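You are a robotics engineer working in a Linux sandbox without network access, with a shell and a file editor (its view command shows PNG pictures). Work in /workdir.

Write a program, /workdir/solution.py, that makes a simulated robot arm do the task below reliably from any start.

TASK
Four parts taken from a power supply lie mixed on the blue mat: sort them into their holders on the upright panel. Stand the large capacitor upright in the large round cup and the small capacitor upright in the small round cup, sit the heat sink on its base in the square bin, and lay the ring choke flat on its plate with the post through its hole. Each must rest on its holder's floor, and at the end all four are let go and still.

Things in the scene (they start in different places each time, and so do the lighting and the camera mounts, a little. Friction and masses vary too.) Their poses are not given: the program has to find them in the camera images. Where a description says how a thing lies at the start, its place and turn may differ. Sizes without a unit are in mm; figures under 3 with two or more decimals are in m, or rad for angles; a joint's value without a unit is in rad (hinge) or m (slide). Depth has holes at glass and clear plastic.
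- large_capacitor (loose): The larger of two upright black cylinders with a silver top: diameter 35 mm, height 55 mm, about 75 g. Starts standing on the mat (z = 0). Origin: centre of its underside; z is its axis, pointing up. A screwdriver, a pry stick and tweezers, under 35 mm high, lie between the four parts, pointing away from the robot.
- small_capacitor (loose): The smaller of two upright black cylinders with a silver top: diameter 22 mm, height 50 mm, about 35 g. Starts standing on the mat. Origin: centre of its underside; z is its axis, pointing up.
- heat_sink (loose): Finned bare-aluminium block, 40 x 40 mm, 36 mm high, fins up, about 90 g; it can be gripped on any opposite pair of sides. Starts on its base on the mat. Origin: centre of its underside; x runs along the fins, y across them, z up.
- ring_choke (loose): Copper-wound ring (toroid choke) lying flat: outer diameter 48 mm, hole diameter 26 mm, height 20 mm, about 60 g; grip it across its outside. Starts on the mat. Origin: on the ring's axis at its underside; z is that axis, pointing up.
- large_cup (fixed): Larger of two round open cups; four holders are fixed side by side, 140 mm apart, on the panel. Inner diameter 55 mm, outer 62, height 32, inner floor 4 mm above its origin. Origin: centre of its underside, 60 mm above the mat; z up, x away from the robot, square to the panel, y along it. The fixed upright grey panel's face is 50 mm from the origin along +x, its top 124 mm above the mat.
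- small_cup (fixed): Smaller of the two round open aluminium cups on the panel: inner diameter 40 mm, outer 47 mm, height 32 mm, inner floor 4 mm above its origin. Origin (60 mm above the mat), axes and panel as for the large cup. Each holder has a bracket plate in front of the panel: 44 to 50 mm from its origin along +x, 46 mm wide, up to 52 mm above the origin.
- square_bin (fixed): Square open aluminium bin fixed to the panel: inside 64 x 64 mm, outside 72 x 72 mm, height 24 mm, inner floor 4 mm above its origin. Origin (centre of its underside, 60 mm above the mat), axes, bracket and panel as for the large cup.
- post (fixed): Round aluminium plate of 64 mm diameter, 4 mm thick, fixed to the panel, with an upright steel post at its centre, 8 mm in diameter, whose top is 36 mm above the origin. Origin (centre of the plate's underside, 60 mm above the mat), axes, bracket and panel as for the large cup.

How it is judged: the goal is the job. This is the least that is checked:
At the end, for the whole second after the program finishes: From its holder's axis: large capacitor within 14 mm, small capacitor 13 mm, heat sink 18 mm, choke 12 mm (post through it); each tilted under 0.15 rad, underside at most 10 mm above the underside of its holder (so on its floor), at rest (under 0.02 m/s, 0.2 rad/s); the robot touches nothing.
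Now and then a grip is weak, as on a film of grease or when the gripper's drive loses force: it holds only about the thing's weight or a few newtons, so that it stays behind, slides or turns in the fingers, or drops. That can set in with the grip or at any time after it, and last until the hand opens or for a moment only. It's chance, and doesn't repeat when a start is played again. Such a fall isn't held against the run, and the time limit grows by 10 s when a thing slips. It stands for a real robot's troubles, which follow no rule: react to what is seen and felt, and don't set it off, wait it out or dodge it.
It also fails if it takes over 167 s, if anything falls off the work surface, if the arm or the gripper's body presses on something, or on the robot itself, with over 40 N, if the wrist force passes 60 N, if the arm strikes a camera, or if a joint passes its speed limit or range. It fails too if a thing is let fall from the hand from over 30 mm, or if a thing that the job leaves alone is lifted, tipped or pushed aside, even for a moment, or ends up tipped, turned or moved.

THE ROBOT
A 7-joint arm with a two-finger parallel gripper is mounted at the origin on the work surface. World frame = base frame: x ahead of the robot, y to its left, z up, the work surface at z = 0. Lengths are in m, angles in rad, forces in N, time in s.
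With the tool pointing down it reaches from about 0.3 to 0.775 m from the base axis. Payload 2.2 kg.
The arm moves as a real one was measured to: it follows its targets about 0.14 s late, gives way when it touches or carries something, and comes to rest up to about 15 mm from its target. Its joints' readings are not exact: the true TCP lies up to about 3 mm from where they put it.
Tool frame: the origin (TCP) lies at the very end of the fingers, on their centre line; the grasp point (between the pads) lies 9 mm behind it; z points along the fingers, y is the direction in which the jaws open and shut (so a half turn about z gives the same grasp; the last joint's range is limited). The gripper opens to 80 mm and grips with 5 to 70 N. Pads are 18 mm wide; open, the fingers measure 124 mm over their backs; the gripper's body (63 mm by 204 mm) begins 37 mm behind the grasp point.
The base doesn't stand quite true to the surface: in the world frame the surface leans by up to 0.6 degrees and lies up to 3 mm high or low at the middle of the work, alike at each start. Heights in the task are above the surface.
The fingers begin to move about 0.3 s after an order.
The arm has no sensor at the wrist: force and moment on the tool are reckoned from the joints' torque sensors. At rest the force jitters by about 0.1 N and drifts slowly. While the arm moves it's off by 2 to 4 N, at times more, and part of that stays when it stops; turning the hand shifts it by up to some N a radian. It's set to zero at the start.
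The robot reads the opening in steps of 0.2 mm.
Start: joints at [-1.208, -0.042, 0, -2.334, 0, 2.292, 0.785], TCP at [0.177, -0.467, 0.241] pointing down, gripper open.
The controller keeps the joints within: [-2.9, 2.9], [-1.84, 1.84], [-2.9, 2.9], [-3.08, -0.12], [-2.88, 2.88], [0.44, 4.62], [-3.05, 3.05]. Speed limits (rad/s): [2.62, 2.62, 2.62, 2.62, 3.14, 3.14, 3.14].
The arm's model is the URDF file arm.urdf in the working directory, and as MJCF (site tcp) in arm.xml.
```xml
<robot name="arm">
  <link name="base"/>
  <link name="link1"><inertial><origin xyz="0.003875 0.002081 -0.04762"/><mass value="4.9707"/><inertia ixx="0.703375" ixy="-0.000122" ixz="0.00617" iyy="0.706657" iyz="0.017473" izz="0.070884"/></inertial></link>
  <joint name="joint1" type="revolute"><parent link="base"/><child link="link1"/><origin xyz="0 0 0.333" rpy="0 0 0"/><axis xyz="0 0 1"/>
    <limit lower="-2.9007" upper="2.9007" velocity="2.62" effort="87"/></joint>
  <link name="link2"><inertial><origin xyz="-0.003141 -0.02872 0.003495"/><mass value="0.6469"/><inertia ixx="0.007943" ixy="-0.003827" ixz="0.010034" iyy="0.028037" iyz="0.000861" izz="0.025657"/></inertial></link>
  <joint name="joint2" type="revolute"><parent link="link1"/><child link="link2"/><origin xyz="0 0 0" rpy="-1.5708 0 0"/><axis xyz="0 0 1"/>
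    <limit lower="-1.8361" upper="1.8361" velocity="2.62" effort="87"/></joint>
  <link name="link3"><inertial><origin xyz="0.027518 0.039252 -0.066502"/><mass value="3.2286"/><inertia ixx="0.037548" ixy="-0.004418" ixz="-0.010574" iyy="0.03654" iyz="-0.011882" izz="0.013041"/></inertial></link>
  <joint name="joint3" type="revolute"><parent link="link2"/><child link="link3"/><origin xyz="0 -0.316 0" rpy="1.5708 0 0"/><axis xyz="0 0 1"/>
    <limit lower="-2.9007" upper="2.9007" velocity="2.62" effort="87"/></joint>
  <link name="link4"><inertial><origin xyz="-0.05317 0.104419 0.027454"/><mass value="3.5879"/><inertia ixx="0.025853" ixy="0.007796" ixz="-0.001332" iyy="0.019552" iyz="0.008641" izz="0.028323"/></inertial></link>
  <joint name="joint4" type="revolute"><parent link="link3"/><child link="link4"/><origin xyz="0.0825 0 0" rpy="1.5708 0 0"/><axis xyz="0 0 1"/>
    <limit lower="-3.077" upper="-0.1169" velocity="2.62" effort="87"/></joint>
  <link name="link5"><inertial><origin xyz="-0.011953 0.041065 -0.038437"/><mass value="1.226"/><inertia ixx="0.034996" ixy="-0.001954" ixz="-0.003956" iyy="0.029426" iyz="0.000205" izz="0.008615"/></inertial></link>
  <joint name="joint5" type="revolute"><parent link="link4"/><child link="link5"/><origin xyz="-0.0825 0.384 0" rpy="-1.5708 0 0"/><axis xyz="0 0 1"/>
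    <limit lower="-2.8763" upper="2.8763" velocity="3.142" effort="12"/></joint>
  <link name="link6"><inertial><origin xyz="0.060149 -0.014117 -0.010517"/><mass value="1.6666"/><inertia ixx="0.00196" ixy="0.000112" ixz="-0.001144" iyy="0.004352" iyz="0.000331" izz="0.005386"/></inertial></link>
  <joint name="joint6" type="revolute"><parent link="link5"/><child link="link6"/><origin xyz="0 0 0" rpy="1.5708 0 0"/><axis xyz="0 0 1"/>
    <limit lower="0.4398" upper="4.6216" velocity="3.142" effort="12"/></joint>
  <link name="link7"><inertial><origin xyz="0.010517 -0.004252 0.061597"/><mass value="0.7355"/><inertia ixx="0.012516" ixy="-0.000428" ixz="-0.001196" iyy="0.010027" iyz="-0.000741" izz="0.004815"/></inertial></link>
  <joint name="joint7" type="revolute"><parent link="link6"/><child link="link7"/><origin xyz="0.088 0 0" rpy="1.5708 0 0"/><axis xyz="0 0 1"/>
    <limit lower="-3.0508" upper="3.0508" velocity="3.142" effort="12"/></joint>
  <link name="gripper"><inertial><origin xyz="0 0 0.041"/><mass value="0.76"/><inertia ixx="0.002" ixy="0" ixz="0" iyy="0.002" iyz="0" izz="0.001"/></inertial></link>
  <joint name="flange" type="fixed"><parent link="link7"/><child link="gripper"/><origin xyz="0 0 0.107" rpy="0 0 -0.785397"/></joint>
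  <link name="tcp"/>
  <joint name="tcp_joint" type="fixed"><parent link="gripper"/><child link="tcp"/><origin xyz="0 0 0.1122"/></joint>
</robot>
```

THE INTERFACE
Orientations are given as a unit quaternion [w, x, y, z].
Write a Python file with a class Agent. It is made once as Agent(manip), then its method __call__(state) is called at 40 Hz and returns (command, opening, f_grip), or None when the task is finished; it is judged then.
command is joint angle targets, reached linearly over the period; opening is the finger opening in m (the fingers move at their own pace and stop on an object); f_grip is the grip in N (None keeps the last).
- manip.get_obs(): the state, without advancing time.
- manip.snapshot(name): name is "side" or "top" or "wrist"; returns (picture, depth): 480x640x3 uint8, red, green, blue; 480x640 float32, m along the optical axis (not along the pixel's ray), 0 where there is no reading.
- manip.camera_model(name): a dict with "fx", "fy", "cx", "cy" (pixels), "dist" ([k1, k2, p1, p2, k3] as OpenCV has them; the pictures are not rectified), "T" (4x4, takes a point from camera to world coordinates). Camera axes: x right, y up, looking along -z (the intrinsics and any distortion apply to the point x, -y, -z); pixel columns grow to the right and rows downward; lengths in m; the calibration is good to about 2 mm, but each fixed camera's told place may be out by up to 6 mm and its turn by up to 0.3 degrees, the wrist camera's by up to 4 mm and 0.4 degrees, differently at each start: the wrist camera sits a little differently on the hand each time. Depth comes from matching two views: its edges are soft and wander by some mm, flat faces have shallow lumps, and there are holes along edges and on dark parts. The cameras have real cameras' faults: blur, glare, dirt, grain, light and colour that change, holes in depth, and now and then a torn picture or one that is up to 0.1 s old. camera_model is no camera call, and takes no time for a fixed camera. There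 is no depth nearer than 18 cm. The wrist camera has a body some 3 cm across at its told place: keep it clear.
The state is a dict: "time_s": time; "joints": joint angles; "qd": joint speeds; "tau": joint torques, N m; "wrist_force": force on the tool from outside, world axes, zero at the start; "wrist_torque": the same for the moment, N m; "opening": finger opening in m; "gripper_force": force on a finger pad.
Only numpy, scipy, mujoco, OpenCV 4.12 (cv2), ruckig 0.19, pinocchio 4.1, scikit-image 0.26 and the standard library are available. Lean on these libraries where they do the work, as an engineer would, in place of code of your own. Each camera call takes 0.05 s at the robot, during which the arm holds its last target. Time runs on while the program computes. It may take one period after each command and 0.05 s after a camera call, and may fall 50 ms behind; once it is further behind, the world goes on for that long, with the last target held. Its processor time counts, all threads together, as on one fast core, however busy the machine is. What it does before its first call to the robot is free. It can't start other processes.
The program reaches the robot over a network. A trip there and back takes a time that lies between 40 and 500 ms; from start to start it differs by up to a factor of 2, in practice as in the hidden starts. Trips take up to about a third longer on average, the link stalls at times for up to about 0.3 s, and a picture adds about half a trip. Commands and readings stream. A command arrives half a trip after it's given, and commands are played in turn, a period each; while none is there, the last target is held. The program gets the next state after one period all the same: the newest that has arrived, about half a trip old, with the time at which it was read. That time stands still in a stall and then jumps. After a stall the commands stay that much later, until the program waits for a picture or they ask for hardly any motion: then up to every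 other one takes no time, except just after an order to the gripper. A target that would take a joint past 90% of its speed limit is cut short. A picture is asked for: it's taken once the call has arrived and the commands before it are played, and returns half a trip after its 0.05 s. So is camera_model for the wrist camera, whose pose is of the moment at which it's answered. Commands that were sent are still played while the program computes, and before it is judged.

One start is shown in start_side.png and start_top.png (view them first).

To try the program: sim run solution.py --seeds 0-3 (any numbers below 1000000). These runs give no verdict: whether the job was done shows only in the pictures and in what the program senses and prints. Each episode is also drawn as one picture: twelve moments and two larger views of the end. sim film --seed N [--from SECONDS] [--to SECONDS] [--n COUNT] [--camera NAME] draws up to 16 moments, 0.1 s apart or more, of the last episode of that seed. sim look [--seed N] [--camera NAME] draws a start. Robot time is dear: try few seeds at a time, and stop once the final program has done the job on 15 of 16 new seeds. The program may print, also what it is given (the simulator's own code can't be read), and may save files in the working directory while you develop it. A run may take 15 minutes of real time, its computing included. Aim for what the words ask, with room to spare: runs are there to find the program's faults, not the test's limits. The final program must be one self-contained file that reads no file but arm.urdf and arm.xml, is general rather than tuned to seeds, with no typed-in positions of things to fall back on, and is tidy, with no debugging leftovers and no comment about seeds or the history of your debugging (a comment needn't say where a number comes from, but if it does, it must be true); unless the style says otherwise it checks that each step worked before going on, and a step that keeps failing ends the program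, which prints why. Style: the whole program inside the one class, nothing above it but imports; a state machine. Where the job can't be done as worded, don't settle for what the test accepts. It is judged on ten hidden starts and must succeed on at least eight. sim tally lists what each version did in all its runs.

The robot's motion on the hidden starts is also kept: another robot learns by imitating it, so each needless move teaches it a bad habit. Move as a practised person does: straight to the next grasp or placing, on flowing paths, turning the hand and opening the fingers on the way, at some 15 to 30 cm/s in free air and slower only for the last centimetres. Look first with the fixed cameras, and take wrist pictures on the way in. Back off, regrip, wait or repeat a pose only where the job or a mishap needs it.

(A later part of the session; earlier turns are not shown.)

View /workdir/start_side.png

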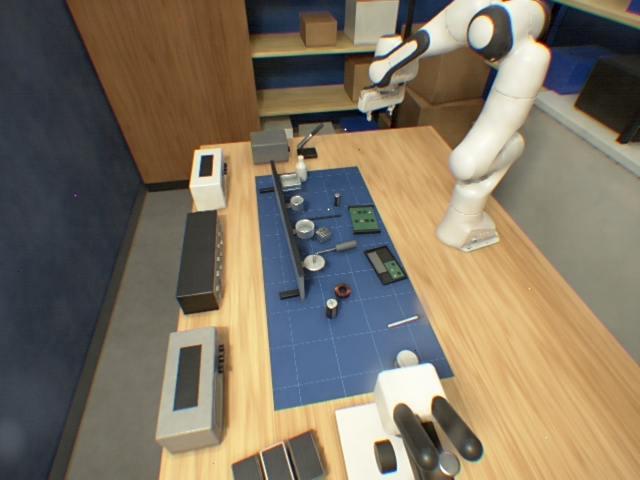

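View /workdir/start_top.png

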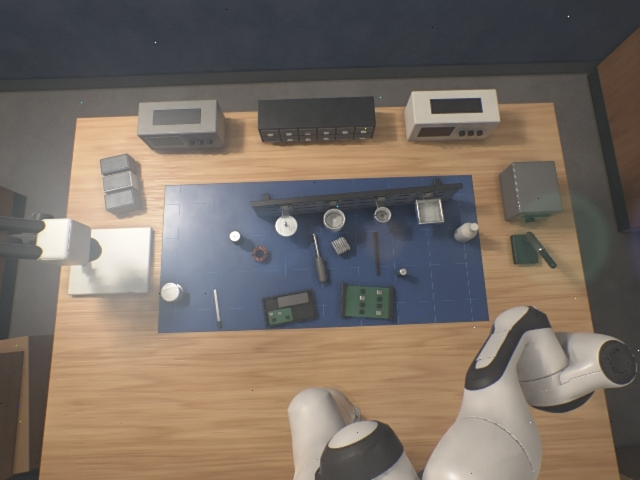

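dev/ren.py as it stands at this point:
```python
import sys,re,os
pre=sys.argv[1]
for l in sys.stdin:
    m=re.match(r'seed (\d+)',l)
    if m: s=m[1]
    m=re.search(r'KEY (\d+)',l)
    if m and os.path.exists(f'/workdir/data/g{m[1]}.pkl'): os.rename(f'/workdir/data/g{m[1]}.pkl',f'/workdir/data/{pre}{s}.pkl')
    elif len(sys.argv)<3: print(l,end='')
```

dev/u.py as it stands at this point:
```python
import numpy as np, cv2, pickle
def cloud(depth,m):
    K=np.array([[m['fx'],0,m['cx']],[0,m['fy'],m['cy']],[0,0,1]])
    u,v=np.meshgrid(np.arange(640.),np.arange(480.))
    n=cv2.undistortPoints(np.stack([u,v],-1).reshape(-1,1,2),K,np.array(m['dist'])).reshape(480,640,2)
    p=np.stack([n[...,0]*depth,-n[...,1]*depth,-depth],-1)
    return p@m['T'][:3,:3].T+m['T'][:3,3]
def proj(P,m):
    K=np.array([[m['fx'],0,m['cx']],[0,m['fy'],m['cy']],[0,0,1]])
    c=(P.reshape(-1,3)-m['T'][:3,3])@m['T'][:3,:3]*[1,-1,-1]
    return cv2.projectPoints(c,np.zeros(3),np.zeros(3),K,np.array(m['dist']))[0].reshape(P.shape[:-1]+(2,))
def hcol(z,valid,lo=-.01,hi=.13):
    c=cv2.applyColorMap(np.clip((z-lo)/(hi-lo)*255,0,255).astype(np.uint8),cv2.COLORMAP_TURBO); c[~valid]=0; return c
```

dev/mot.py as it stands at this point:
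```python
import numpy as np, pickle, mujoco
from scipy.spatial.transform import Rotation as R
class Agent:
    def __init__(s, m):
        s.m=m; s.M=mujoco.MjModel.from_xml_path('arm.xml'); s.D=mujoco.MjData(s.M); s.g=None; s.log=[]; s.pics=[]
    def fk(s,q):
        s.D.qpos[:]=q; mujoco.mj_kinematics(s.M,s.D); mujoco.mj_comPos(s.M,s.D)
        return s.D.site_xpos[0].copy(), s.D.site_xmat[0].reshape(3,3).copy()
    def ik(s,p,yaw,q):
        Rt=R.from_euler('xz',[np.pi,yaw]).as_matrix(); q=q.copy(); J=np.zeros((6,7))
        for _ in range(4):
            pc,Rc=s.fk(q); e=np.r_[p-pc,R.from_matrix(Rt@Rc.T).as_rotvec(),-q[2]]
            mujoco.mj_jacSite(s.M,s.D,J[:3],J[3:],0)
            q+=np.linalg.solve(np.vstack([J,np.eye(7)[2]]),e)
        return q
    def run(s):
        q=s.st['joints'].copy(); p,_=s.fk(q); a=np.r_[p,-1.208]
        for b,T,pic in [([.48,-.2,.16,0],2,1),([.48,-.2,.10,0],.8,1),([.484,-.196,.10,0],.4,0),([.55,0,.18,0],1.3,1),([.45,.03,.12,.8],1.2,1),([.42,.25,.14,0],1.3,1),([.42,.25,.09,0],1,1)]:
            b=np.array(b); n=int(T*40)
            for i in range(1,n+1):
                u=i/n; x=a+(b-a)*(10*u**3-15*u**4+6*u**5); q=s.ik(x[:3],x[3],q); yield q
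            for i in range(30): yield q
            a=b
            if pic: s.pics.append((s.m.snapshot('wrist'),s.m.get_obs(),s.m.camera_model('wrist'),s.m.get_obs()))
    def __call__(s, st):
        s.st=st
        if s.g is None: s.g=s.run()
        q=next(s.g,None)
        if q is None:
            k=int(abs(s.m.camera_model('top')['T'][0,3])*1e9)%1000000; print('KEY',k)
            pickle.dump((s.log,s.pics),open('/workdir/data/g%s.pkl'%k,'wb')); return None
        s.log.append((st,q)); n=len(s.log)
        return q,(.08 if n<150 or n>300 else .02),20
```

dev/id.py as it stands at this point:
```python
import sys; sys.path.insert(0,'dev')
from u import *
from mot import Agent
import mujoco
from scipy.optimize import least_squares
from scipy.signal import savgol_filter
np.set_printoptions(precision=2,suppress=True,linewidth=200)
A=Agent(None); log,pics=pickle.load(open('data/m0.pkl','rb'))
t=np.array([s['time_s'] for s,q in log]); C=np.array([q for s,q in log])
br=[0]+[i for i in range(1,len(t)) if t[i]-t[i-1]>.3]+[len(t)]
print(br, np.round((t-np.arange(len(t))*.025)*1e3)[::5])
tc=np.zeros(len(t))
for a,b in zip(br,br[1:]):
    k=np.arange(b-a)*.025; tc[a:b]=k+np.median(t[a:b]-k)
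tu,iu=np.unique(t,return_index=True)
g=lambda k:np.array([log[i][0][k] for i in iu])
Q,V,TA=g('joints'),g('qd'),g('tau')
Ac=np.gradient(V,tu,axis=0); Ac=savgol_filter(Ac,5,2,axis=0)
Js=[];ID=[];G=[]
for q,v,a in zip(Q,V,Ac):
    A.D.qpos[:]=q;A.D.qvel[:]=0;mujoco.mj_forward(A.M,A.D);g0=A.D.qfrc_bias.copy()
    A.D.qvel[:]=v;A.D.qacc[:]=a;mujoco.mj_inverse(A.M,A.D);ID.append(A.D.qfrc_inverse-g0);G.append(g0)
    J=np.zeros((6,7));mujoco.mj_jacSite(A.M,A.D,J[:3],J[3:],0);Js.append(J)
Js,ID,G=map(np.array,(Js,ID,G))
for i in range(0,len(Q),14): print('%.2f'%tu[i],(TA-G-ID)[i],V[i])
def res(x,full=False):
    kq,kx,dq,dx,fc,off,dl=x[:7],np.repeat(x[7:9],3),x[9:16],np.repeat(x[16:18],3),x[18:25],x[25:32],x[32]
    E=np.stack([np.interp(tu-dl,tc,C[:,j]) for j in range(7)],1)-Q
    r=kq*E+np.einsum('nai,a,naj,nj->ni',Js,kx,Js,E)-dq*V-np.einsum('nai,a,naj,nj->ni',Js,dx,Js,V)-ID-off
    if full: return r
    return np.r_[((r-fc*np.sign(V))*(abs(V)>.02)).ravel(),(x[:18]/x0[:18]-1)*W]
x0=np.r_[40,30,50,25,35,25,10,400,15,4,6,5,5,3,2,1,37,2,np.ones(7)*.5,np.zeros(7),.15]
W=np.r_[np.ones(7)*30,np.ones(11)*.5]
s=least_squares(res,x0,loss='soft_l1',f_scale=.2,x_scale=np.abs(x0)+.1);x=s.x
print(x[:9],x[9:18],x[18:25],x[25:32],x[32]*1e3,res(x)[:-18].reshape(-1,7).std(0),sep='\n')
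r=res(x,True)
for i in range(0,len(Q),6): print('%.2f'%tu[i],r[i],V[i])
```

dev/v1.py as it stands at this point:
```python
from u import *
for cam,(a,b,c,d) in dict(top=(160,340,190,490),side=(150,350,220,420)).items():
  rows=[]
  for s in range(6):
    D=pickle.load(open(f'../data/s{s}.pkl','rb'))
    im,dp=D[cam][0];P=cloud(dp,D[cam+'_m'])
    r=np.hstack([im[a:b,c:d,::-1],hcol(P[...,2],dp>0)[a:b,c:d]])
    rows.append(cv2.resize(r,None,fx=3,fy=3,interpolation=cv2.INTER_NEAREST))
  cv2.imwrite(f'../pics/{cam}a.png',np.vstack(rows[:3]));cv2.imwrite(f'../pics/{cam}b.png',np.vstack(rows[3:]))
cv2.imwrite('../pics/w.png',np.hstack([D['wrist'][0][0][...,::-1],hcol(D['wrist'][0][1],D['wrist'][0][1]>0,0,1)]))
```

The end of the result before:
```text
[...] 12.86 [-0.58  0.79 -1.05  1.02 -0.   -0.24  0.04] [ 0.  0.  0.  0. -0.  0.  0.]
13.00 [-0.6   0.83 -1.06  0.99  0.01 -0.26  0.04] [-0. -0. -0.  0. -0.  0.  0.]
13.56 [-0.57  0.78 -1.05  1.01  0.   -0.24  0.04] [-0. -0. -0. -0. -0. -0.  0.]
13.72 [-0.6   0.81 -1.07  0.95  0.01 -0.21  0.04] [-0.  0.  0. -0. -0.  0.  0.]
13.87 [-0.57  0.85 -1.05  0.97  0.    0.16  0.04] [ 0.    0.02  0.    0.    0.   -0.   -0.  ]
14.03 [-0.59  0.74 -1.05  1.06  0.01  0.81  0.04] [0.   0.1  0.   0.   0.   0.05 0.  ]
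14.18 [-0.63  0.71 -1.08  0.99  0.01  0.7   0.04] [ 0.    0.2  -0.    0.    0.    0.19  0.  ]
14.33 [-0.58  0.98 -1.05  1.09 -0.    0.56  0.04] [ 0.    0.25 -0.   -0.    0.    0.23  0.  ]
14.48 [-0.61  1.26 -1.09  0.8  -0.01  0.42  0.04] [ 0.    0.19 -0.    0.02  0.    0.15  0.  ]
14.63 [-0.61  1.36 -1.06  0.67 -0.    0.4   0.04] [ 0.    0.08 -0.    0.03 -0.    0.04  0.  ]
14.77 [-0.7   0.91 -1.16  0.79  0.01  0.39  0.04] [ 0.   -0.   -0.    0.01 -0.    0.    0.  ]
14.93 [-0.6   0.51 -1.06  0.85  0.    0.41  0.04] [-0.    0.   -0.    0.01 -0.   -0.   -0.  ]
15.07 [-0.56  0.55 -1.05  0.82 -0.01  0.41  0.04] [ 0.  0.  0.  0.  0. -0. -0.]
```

```bash
cd /workdir; python - <<'E'
s=open('dev/mot.py').read()
a=s.index('    def run'); b=s.index('    def __call__')
s=s[:a]+'''    def run(s):
        q0=s.st['joints'].copy(); k=int(abs(s.m.camera_model('top')['T'][0,3])*1e9)%1000000
        s.pics.append((s.m.snapshot('wrist'),s.m.get_obs(),s.m.camera_model('wrist'),s.m.get_obs()))
        rg=np.random.default_rng(k); q1=q0.copy(); q1[0]=-.1
        for _ in range(4): q1=s.ik(np.array([.55,-.05,.33]),0,q1)
        for i in range(1,101):
            u=i/100; yield q0+(q1-q0)*(10*u**3-15*u**4+6*u**5)
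        from scipy.interpolate import PchipInterpolator
        fs=[]
        for j in range(7):
            ts=np.r_[0,np.cumsum(rg.uniform(.5,1.6,40))]; v=rg.uniform(-1,1,41)*rg.choice([.03,.1,.1],41)*(1 if j<4 else 1.5); v[:2]=0
            fs.append(PchipInterpolator(ts-ts[1],v))
        for i in range(640): yield q1+np.array([f(i/40) for f in fs])
'''+s[b:].replace("(.08 if n<150 or n>300 else .02)",".08")
open('dev/mot2.py','w').write(s)
E
sim run dev/mot2.py --seeds 6-7 | python dev/ren.py m
cat > dev/id2.py <<'E'
import sys; sys.path.insert(0,'dev')
from u import *
from mot import Agent
import mujoco
from scipy.optimize import least_squares
from scipy.signal import savgol_filter, lfilter
np.set_printoptions(precision=2,suppress=True,linewidth=200)
A=Agent(None)
def load(n):
    log,pics=pickle.load(open(f'data/m{n}.pkl','rb'))
    t=np.array([s['time_s'] for s,q in log]); C=np.array([q for s,q in log])
    print(np.round((t-np.arange(len(t))*.025)*1e3)[::12])
    k=np.arange(len(t))*.025; tc=k+np.median(t-k)
    tu,iu=np.unique(t,return_index=True)
    g=lambda k:np.array([log[i][0][k] for i in iu])
    Q,V,TA=g('joints'),g('qd'),g('tau')
    Ac=savgol_filter(np.gradient(V,tu,axis=0),5,2,axis=0)
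    Js=[];ID=[];G=[]
    for q,v,a in zip(Q,V,Ac):
        A.D.qpos[:]=q;A.D.qvel[:]=0;mujoco.mj_forward(A.M,A.D);g0=A.D.qfrc_bias.copy()
        A.D.qvel[:]=v;A.D.qacc[:]=a;mujoco.mj_inverse(A.M,A.D);ID.append(A.D.qfrc_inverse-g0);G.append(g0)
        J=np.zeros((6,7));mujoco.mj_jacSite(A.M,A.D,J[:3],J[3:],0);Js.append(J)
    return (tc,C,tu,Q,V,*map(np.array,(Js,ID,G)))
for n in (6,7):
  tc,C,tu,Q,V,Js,ID,G=load(n)
  def res(x):
    kq,kx,dq,dx,fc,off,dl=x[:7],np.repeat(x[7:9],3),x[9:16],np.repeat(x[16:18],3),x[18:25],x[25:32],x[32:]
    dl=np.interp(tu,np.linspace(0,19,len(dl)),dl)
    E=np.stack([np.interp(tu-dl,tc,C[:,j]) for j in range(7)],1)-Q
    r=kq*E+np.einsum('nai,a,naj,nj->ni',Js,kx,Js,E)-dq*V-np.einsum('nai,a,naj,nj->ni',Js,dx,Js,V)-ID-off
    return np.r_[((r-fc*np.sign(V))*(abs(V)>.015)).ravel(),(x[:18]/x0[:18]-1)*W]
  x0=np.r_[40,30,50,25,35,25,10,400,15,4,6,5,5,3,2,1,37,2,np.ones(7)*.5,np.zeros(7),np.ones(12)*.15]
  W=np.r_[np.ones(7)*30,np.ones(11)*.5]
  s=least_squares(res,x0,x_scale=np.abs(x0)+.1);x=s.x
  print(x[:9],x[9:18],x[18:25],x[25:32],x[32:]*1e3,res(x)[:-18].reshape(-1,7).std(0),sep='\n')
E
python dev/id2.py
```

```text
seed 6: ran (20.44 s)
  peaks (forces smoothed over 0.04 s; joint_speed as a share of its limit): {'wrist_N': 2.06, 'joint_speed': 0.32}
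  printed:
seed 7: ran (20.34 s)
  peaks (forces smoothed over 0.04 s; joint_speed as a share of its limit): {'wrist_N': 2.74, 'joint_speed': 0.34}
  printed:
seed 6 drawn, picture: /workdir/pics/film_27_6.png
seed 7 drawn, picture: /workdir/pics/film_27_7.png
2 run
[  0. 300. 300. 300. 292. 300. 300. 300. 300. 300. 300. 292. 292. 300. 292. 300. 292. 292. 300. 292. 292. 300. 300. 300. 300. 300. 300. 300. 292. 292. 300. 300. 300. 292. 283. 292. 300. 300. 300.
 300. 225. 300. 300. 300. 300. 300. 292. 300. 192. 283. 300. 300. 300. 292. 292. 292. 250. 300. 300. 300. 300. 300.]
[ 38.83  30.37  49.87  24.69  34.92  24.92   9.98 190.33   3.84]
[ 6.18  7.41  4.5   6.42  3.86  3.08  1.36 17.27  0.54]
[0.65 0.88 0.66 0.59 0.99 0.44 0.26]
[-0.08 -0.96 -0.1   0.4   0.03  0.02  0.04]
[183.68 372.59 356.86 288.53 311.65 315.39 298.98 290.17 290.09 382.76 364.06 342.98]
[0.45 0.18 0.18 0.16 0.06 0.09 0.04]
[  0. 217. 217. 208.  75. 217. 217. 217. 217. 200. 217. 217. 208. 217. 217. 217. 217. 208. 217. 217. 217. 217. 208. 217. 208. 217. 217. 200. 208. 217. 217. 208. 217. 208. 200. 217. 217. 217. -33.
 217. 208. 217. 217. 217. 208. 200. 217. 217. 217. 217. 217. 217. 208. 217. 217. 217. 217. 208. 217. 217. 208. 217.]
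[ 40.03  30.36  49.86  24.42  34.95  24.83   9.98 247.73   2.17]
[ 2.76  5.49  5.95  5.1   4.18  3.46  1.12 27.92  0.24]
[0.8  0.96 0.39 0.72 0.88 0.39 0.25]
[ 0.06 -1.   -0.01  0.33  0.   -0.04  0.07]
[-75.49 255.18 214.48 158.03 155.89 180.89 170.44 334.79 339.5  338.18 360.21 326.69]
[0.53 0.2  0.2  0.22 0.09 0.16 0.05]
```

```bash
cd /workdir; python - <<'E'
s=open('dev/id2.py').read()
s=s.replace("    print(np.round((t-np.arange(len(t))*.025)*1e3)[::12])\n","")
s=s.replace("tc=k+np.median(t-k)\n","tc=k+np.median(t-k); lag=tc-t; lag[:4]=0; print([(i,round(lag[i]*1e3)) for i in range(len(t)-1) if lag[i]>.04 and lag[i+1]<lag[i]]); tc=(tc,np.maximum.accumulate(np.r_[lag[8:],np.zeros(8)]))\n")
s=s[:s.index('for n in (6,7)')]+'''
DS=[load(6),load(7)]
def res(x):
    kq,kx,dq,dx,fc,off=x[:7],np.repeat(x[7:9],3),x[9:16],np.repeat(x[16:18],3),x[18:25],x[25:32]
    out=[]
    for i,((tc,lag),C,tu,Q,V,Js,ID,G) in enumerate(DS):
        E=np.stack([np.interp(tu,tc+x[32+i]+x[34+i]*lag,C[:,j]) for j in range(7)],1)-Q
        r=kq*E+np.einsum('nai,a,naj,nj->ni',Js,kx,Js,E)-dq*V-np.einsum('nai,a,naj,nj->ni',Js,dx,Js,V)-ID-off
        out.append(((r-fc*np.sign(V))*(abs(V)>.015))[100:].ravel())
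    return np.concatenate(out+[(x[:18]/x0[:18]-1)*W])
x0=np.r_[40,30,50,25,35,25,10,400,15,4,6,5,5,3,2,1,37,2,np.ones(7)*.5,np.zeros(7),.15,.15,1,1]
for w in (30,3):
  W=np.r_[np.ones(7)*w,np.ones(11)*.3]
  s=least_squares(res,x0,x_scale=np.abs(x0)+.1,loss='soft_l1',f_scale=.3);x=s.x
  print(x[:9],x[9:18],x[18:25],x[25:32],x[32:]*1e3,res(x)[:-18].reshape(-1,7).std(0),sep='\\n')
def res2(y): return res(np.r_[x0[:7],kx,15,y])[:-18]
for kx in (400,750):
  s=least_squares(res2,x0[9:],x_scale=np.abs(x0[9:])+.1,loss='soft_l1',f_scale=.3);x=np.r_[x0[:7],kx,15,s.x]
  print(x[:9],x[9:18],x[18:25],x[25:32],x[32:]*1e3,res(x)[:-18].reshape(-1,7).std(0),sep='\\n')
'''
open('dev/id2.py','w').write(s)
E
python dev/id2.py
```

```text
[(35, 225), (382, 42), (412, 117), (483, 150), (580, 208), (676, 150)]
[(48, 142), (456, 250), (471, 67), (602, 50)]
[ 40.28  31.56  49.55  14.43  28.32  18.48   9.97 195.5    4.01]
[ 5.52  5.35  5.86  2.8   4.59  3.3   1.73 25.57  0.46]
[0.58 0.89 0.49 0.57 0.75 0.32 0.25]
[-0.03 -0.91 -0.06  0.37 -0.   -0.    0.06]
[ -22.6   -71.05 1442.14 1560.01]
[0.21 0.17 0.2  0.14 0.12 0.12 0.05]
[ 43.43  33.47  35.7    6.74   3.69   7.7    3.58 161.06   3.34]
[ 6.33  5.75  4.21  1.67  0.75  1.69  0.67 23.44  0.54]
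[0.58 0.84 0.42 0.42 0.19 0.16 0.11]
[-0.02 -0.84 -0.06  0.32 -0.    0.03  0.02]
[-2477.48   -97.42 12263.5   1589.67]
[0.2  0.18 0.18 0.12 0.08 0.1  0.02]
[ 40.  30.  50.  25.  35.  25.  10. 400.  15.]
[ 2.29  4.06  3.06  4.14  3.84  3.07  1.25 41.6   1.7 ]
[0.74 1.3  0.65 0.96 1.21 0.55 0.4 ]
[-0.07 -1.52 -0.13  0.78  0.03  0.07  0.07]
[-3479.13   -22.67 16987.38  1555.04]
[0.37 0.14 0.33 0.21 0.16 0.19 0.05]
[ 40.  30.  50.  25.  35.  25.  10. 750.  15.]
[-3.53  3.17 -0.36  3.88  3.58  3.19  1.27 64.94  0.77]
[1.08 1.94 0.78 1.42 1.33 0.54 0.42]
[-0.11 -2.46 -0.27  1.45  0.05  0.11  0.07]
[-3432.8      9.14 16913.51  1554.4 ]
[0.68 0.36 0.67 0.33 0.23 0.37 0.09]
```

```bash
cd /workdir; python - <<'E'
s=open('dev/id2.py').read()
s=s[:s.index('DS=')]+'''
DS=[load(6),load(7)]
def r1(x,D,dl):
    kq,kx,dq,dx,fc,off=x[:7],np.repeat(x[7:9],3),x[9:16],np.repeat(x[16:18],3),x[18:25],x[25:32]
    (tc,lag),C,tu,Q,V,Js,ID,G=D
    E=np.stack([np.interp(tu-dl,tc,C[:,j]) for j in range(7)],1)-Q
    K=np.diag(kq)+np.einsum('nai,a,naj->nij',Js,kx,Js)
    r=np.einsum('nij,nj->ni',K,E)-dq*V-np.einsum('nai,a,naj,nj->ni',Js,dx,Js,V)-ID-off
    f=fc+x[32]*abs(G)
    r=np.where(abs(V)>.015,r-f*np.sign(V),r-np.clip(r,-f,f))
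    return r/np.einsum('nii->ni',K)**.5*10
def dp(x,D):
    g=np.arange(0.05,.6,1/120); c=np.stack([np.log1p((r1(x,D,d)**2).sum(1)/.1) for d in g],1)
    acc=c[0].copy();bk=[]
    for r in c[1:]:
        b=np.where(acc<acc.min()+5,np.arange(len(g)),acc.argmin());bk.append(b);acc=np.minimum(acc,acc.min()+5)+r
    i=acc.argmin();o=[i]
    for b in bk[::-1]: i=b[i];o.append(i)
    return g[o[::-1]]
x0=np.r_[40,30,50,25,35,25,10,400,15,4,6,5,5,3,2,1,37,2,.7,1.3,.65,.96,1.2,.55,.4,0,-1.5,0,.8,0,0,0,0];x=x0.copy()
W=np.r_[np.ones(9)*5,np.ones(9)*2]
for it in range(6):
  dls=[dp(x,D) for D in DS]
  res=lambda x:np.concatenate([r1(x,D,d).ravel() for D,d in zip(DS,dls)]+[(x[:18]/x0[:18]-1)*W])
  x=least_squares(res,x,x_scale=np.abs(x0)+.1,loss='soft_l1',f_scale=.3).x
print(x[:9],x[9:18],x[18:25],x[25:32],x[32:]*1e3,res(x)[:-18].reshape(-1,7).std(0),sep='\\n')
for D,d in zip(DS,dls): print([(round(D[2][i],1).item(),round(d[i]*1e3)) for i in range(len(d)) if i==0 or d[i]!=d[i-1]])
D=DS[0];y=x.copy();y[18:25]=0;y[32]=0;r=r1(y,D,dls[0]);V=D[4]
e=[-1,-.2,-.1,-.05,-.02,-.008,-.004,.004,.008,.02,.05,.1,.2,1]
for j in range(7): print(j,np.array([np.median(r[(V[:,j]>a)&(V[:,j]<=b),j]) for a,b in zip(e,e[1:])]))
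'''
open('dev/id3.py','w').write(s)
E
python dev/id3.py 2>&1 | grep -v -i warn
```

```text
  return _methods._mean(a, axis=axis, dtype=dtype,
  ret = ret.dtype.type(ret / rcount)
[(35, 225), (382, 42), (412, 117), (483, 150), (580, 208), (676, 150)]
[(48, 142), (456, 250), (471, 67), (602, 50)]
[ 74.56  39.48  66.    23.52  49.52  33.74  10.35 324.46  16.58]
[ 8.44  6.21  5.03  4.76  3.87  2.9   1.01 27.02  2.13]
[1.03 1.17 0.89 0.69 1.57 0.7  0.42]
[-0.03 -1.45 -0.07  0.64  0.09  0.05  0.09]
[7.34]
[0.22 0.1  0.16 0.13 0.06 0.11 0.05]
[(0.0, 167), (1.2, 350), (1.3, 392), (3.2, 342), (8.7, 350), (10.1, 333), (13.4, 342), (14.9, 400), (17.2, 392)]
[(0.0, 125), (1.0, 133), (1.4, 192), (1.5, 250), (3.0, 208), (4.8, 175), (5.3, 208), (6.8, 192), (8.4, 208), (11.6, 367), (14.1, 383), (14.7, 358), (16.0, 375), (16.9, 358), (18.4, 375)]
0 [  nan   nan -0.81 -0.76 -0.83 -0.8   0.02  0.7   0.7   0.64  0.55  0.66  0.8 ]
1 [  nan -1.12 -1.12 -1.06 -1.07 -1.04  0.24  1.11  1.12  1.14  1.15  1.12   nan]
2 [  nan -0.55 -0.74 -0.78 -0.74 -0.7   0.06  0.38  0.61  0.51  0.83  0.74   nan]
3 [  nan -0.68 -0.59 -0.51 -0.53 -0.64 -0.1   0.69  0.67  0.77  0.69  0.76  0.7 ]
4 [-1.87 -1.83 -1.91 -1.78 -1.75 -1.88 -0.3   1.71  1.78  1.87  1.93  1.87  1.91]
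5 [-0.9  -0.79 -0.83 -0.83 -0.78 -0.83 -0.13  0.84  0.82  0.77  0.81  0.89  0.88]
6 [-0.81 -0.8  -0.79 -0.82 -0.82 -0.84 -0.17  0.77  0.79  0.77  0.79  0.81  0.83]
```

```bash
cd /workdir; cat > dev/v3.py <<'E'
import sys; sys.path.insert(0,'dev')
from u import *
X,Y=np.meshgrid(np.arange(.78,.28,-.002),np.arange(.48,-.48,-.002),indexing='ij')
ims=[]
for s in range(6,24):
    D=pickle.load(open(f'data/s{s}.pkl','rb'));m=D['top_m']
    uv=proj(np.stack([X,Y,X*0+.03],-1),m).astype(np.float32)
    im=cv2.remap(D['top'][0][0][...,::-1],uv,None,cv2.INTER_CUBIC);cv2.putText(im,str(s),(5,20),0,.7,(0,0,255),2);ims.append(im)
    d0,d1=D['top'][0][1],D['top'][1][1];v=(d0>0)&(d1>0);dd=np.where(v,d0-d1,0)[200:330,200:450];print(s,dd.std(),cv2.GaussianBlur(dd,(0,0),3).std())
cv2.imwrite('pics/a.png',cv2.resize(np.vstack([np.hstack(ims[i:i+3]) for i in range(0,18,3)]),None,fx=1.3,fy=1.3))
ims=[]
for s in range(8):
    im,d=pickle.load(open(f'data/s{s}.pkl','rb'))['wrist'][0] if s<6 else pickle.load(open(f'data/m{s}.pkl','rb'))[1][0][0]
    im=im[...,::-1].copy();k=cv2.medianBlur((d==0).astype(np.uint8),5);im[k>cv2.erode(k,None)]=(0,255,0)
    ims.append(cv2.resize(im[270:430,60:540],None,fx=2,fy=2))
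cv2.imwrite('pics/b.png',np.vstack([np.hstack(ims[i:i+2]) for i in range(0,8,2)]))
E
python dev/v3.py
```

View /workdir/pics/a.png

View /workdir/pics/b.png

```text
6 0.003919813 0.0014222784
7 0.003948064 0.0015416662
8 0.0047314875 0.0020967885
9 0.003942022 0.0015325493
10 0.004046724 0.0015493014
11 0.0044603064 0.0018305664
12 0.003871529 0.0014842245
13 0.004115314 0.0015886492
14 0.003980706 0.0015869562
15 0.0039607096 0.0014964666
16 0.004096151 0.0016814067
17 0.0038421457 0.0014196425
18 0.0041424846 0.0017659611
19 0.0043526613 0.0017771362
20 0.004060928 0.0016144925
21 0.0043209055 0.001858608
22 0.0040137735 0.0016134289
23 0.0039756545 0.001531955
```

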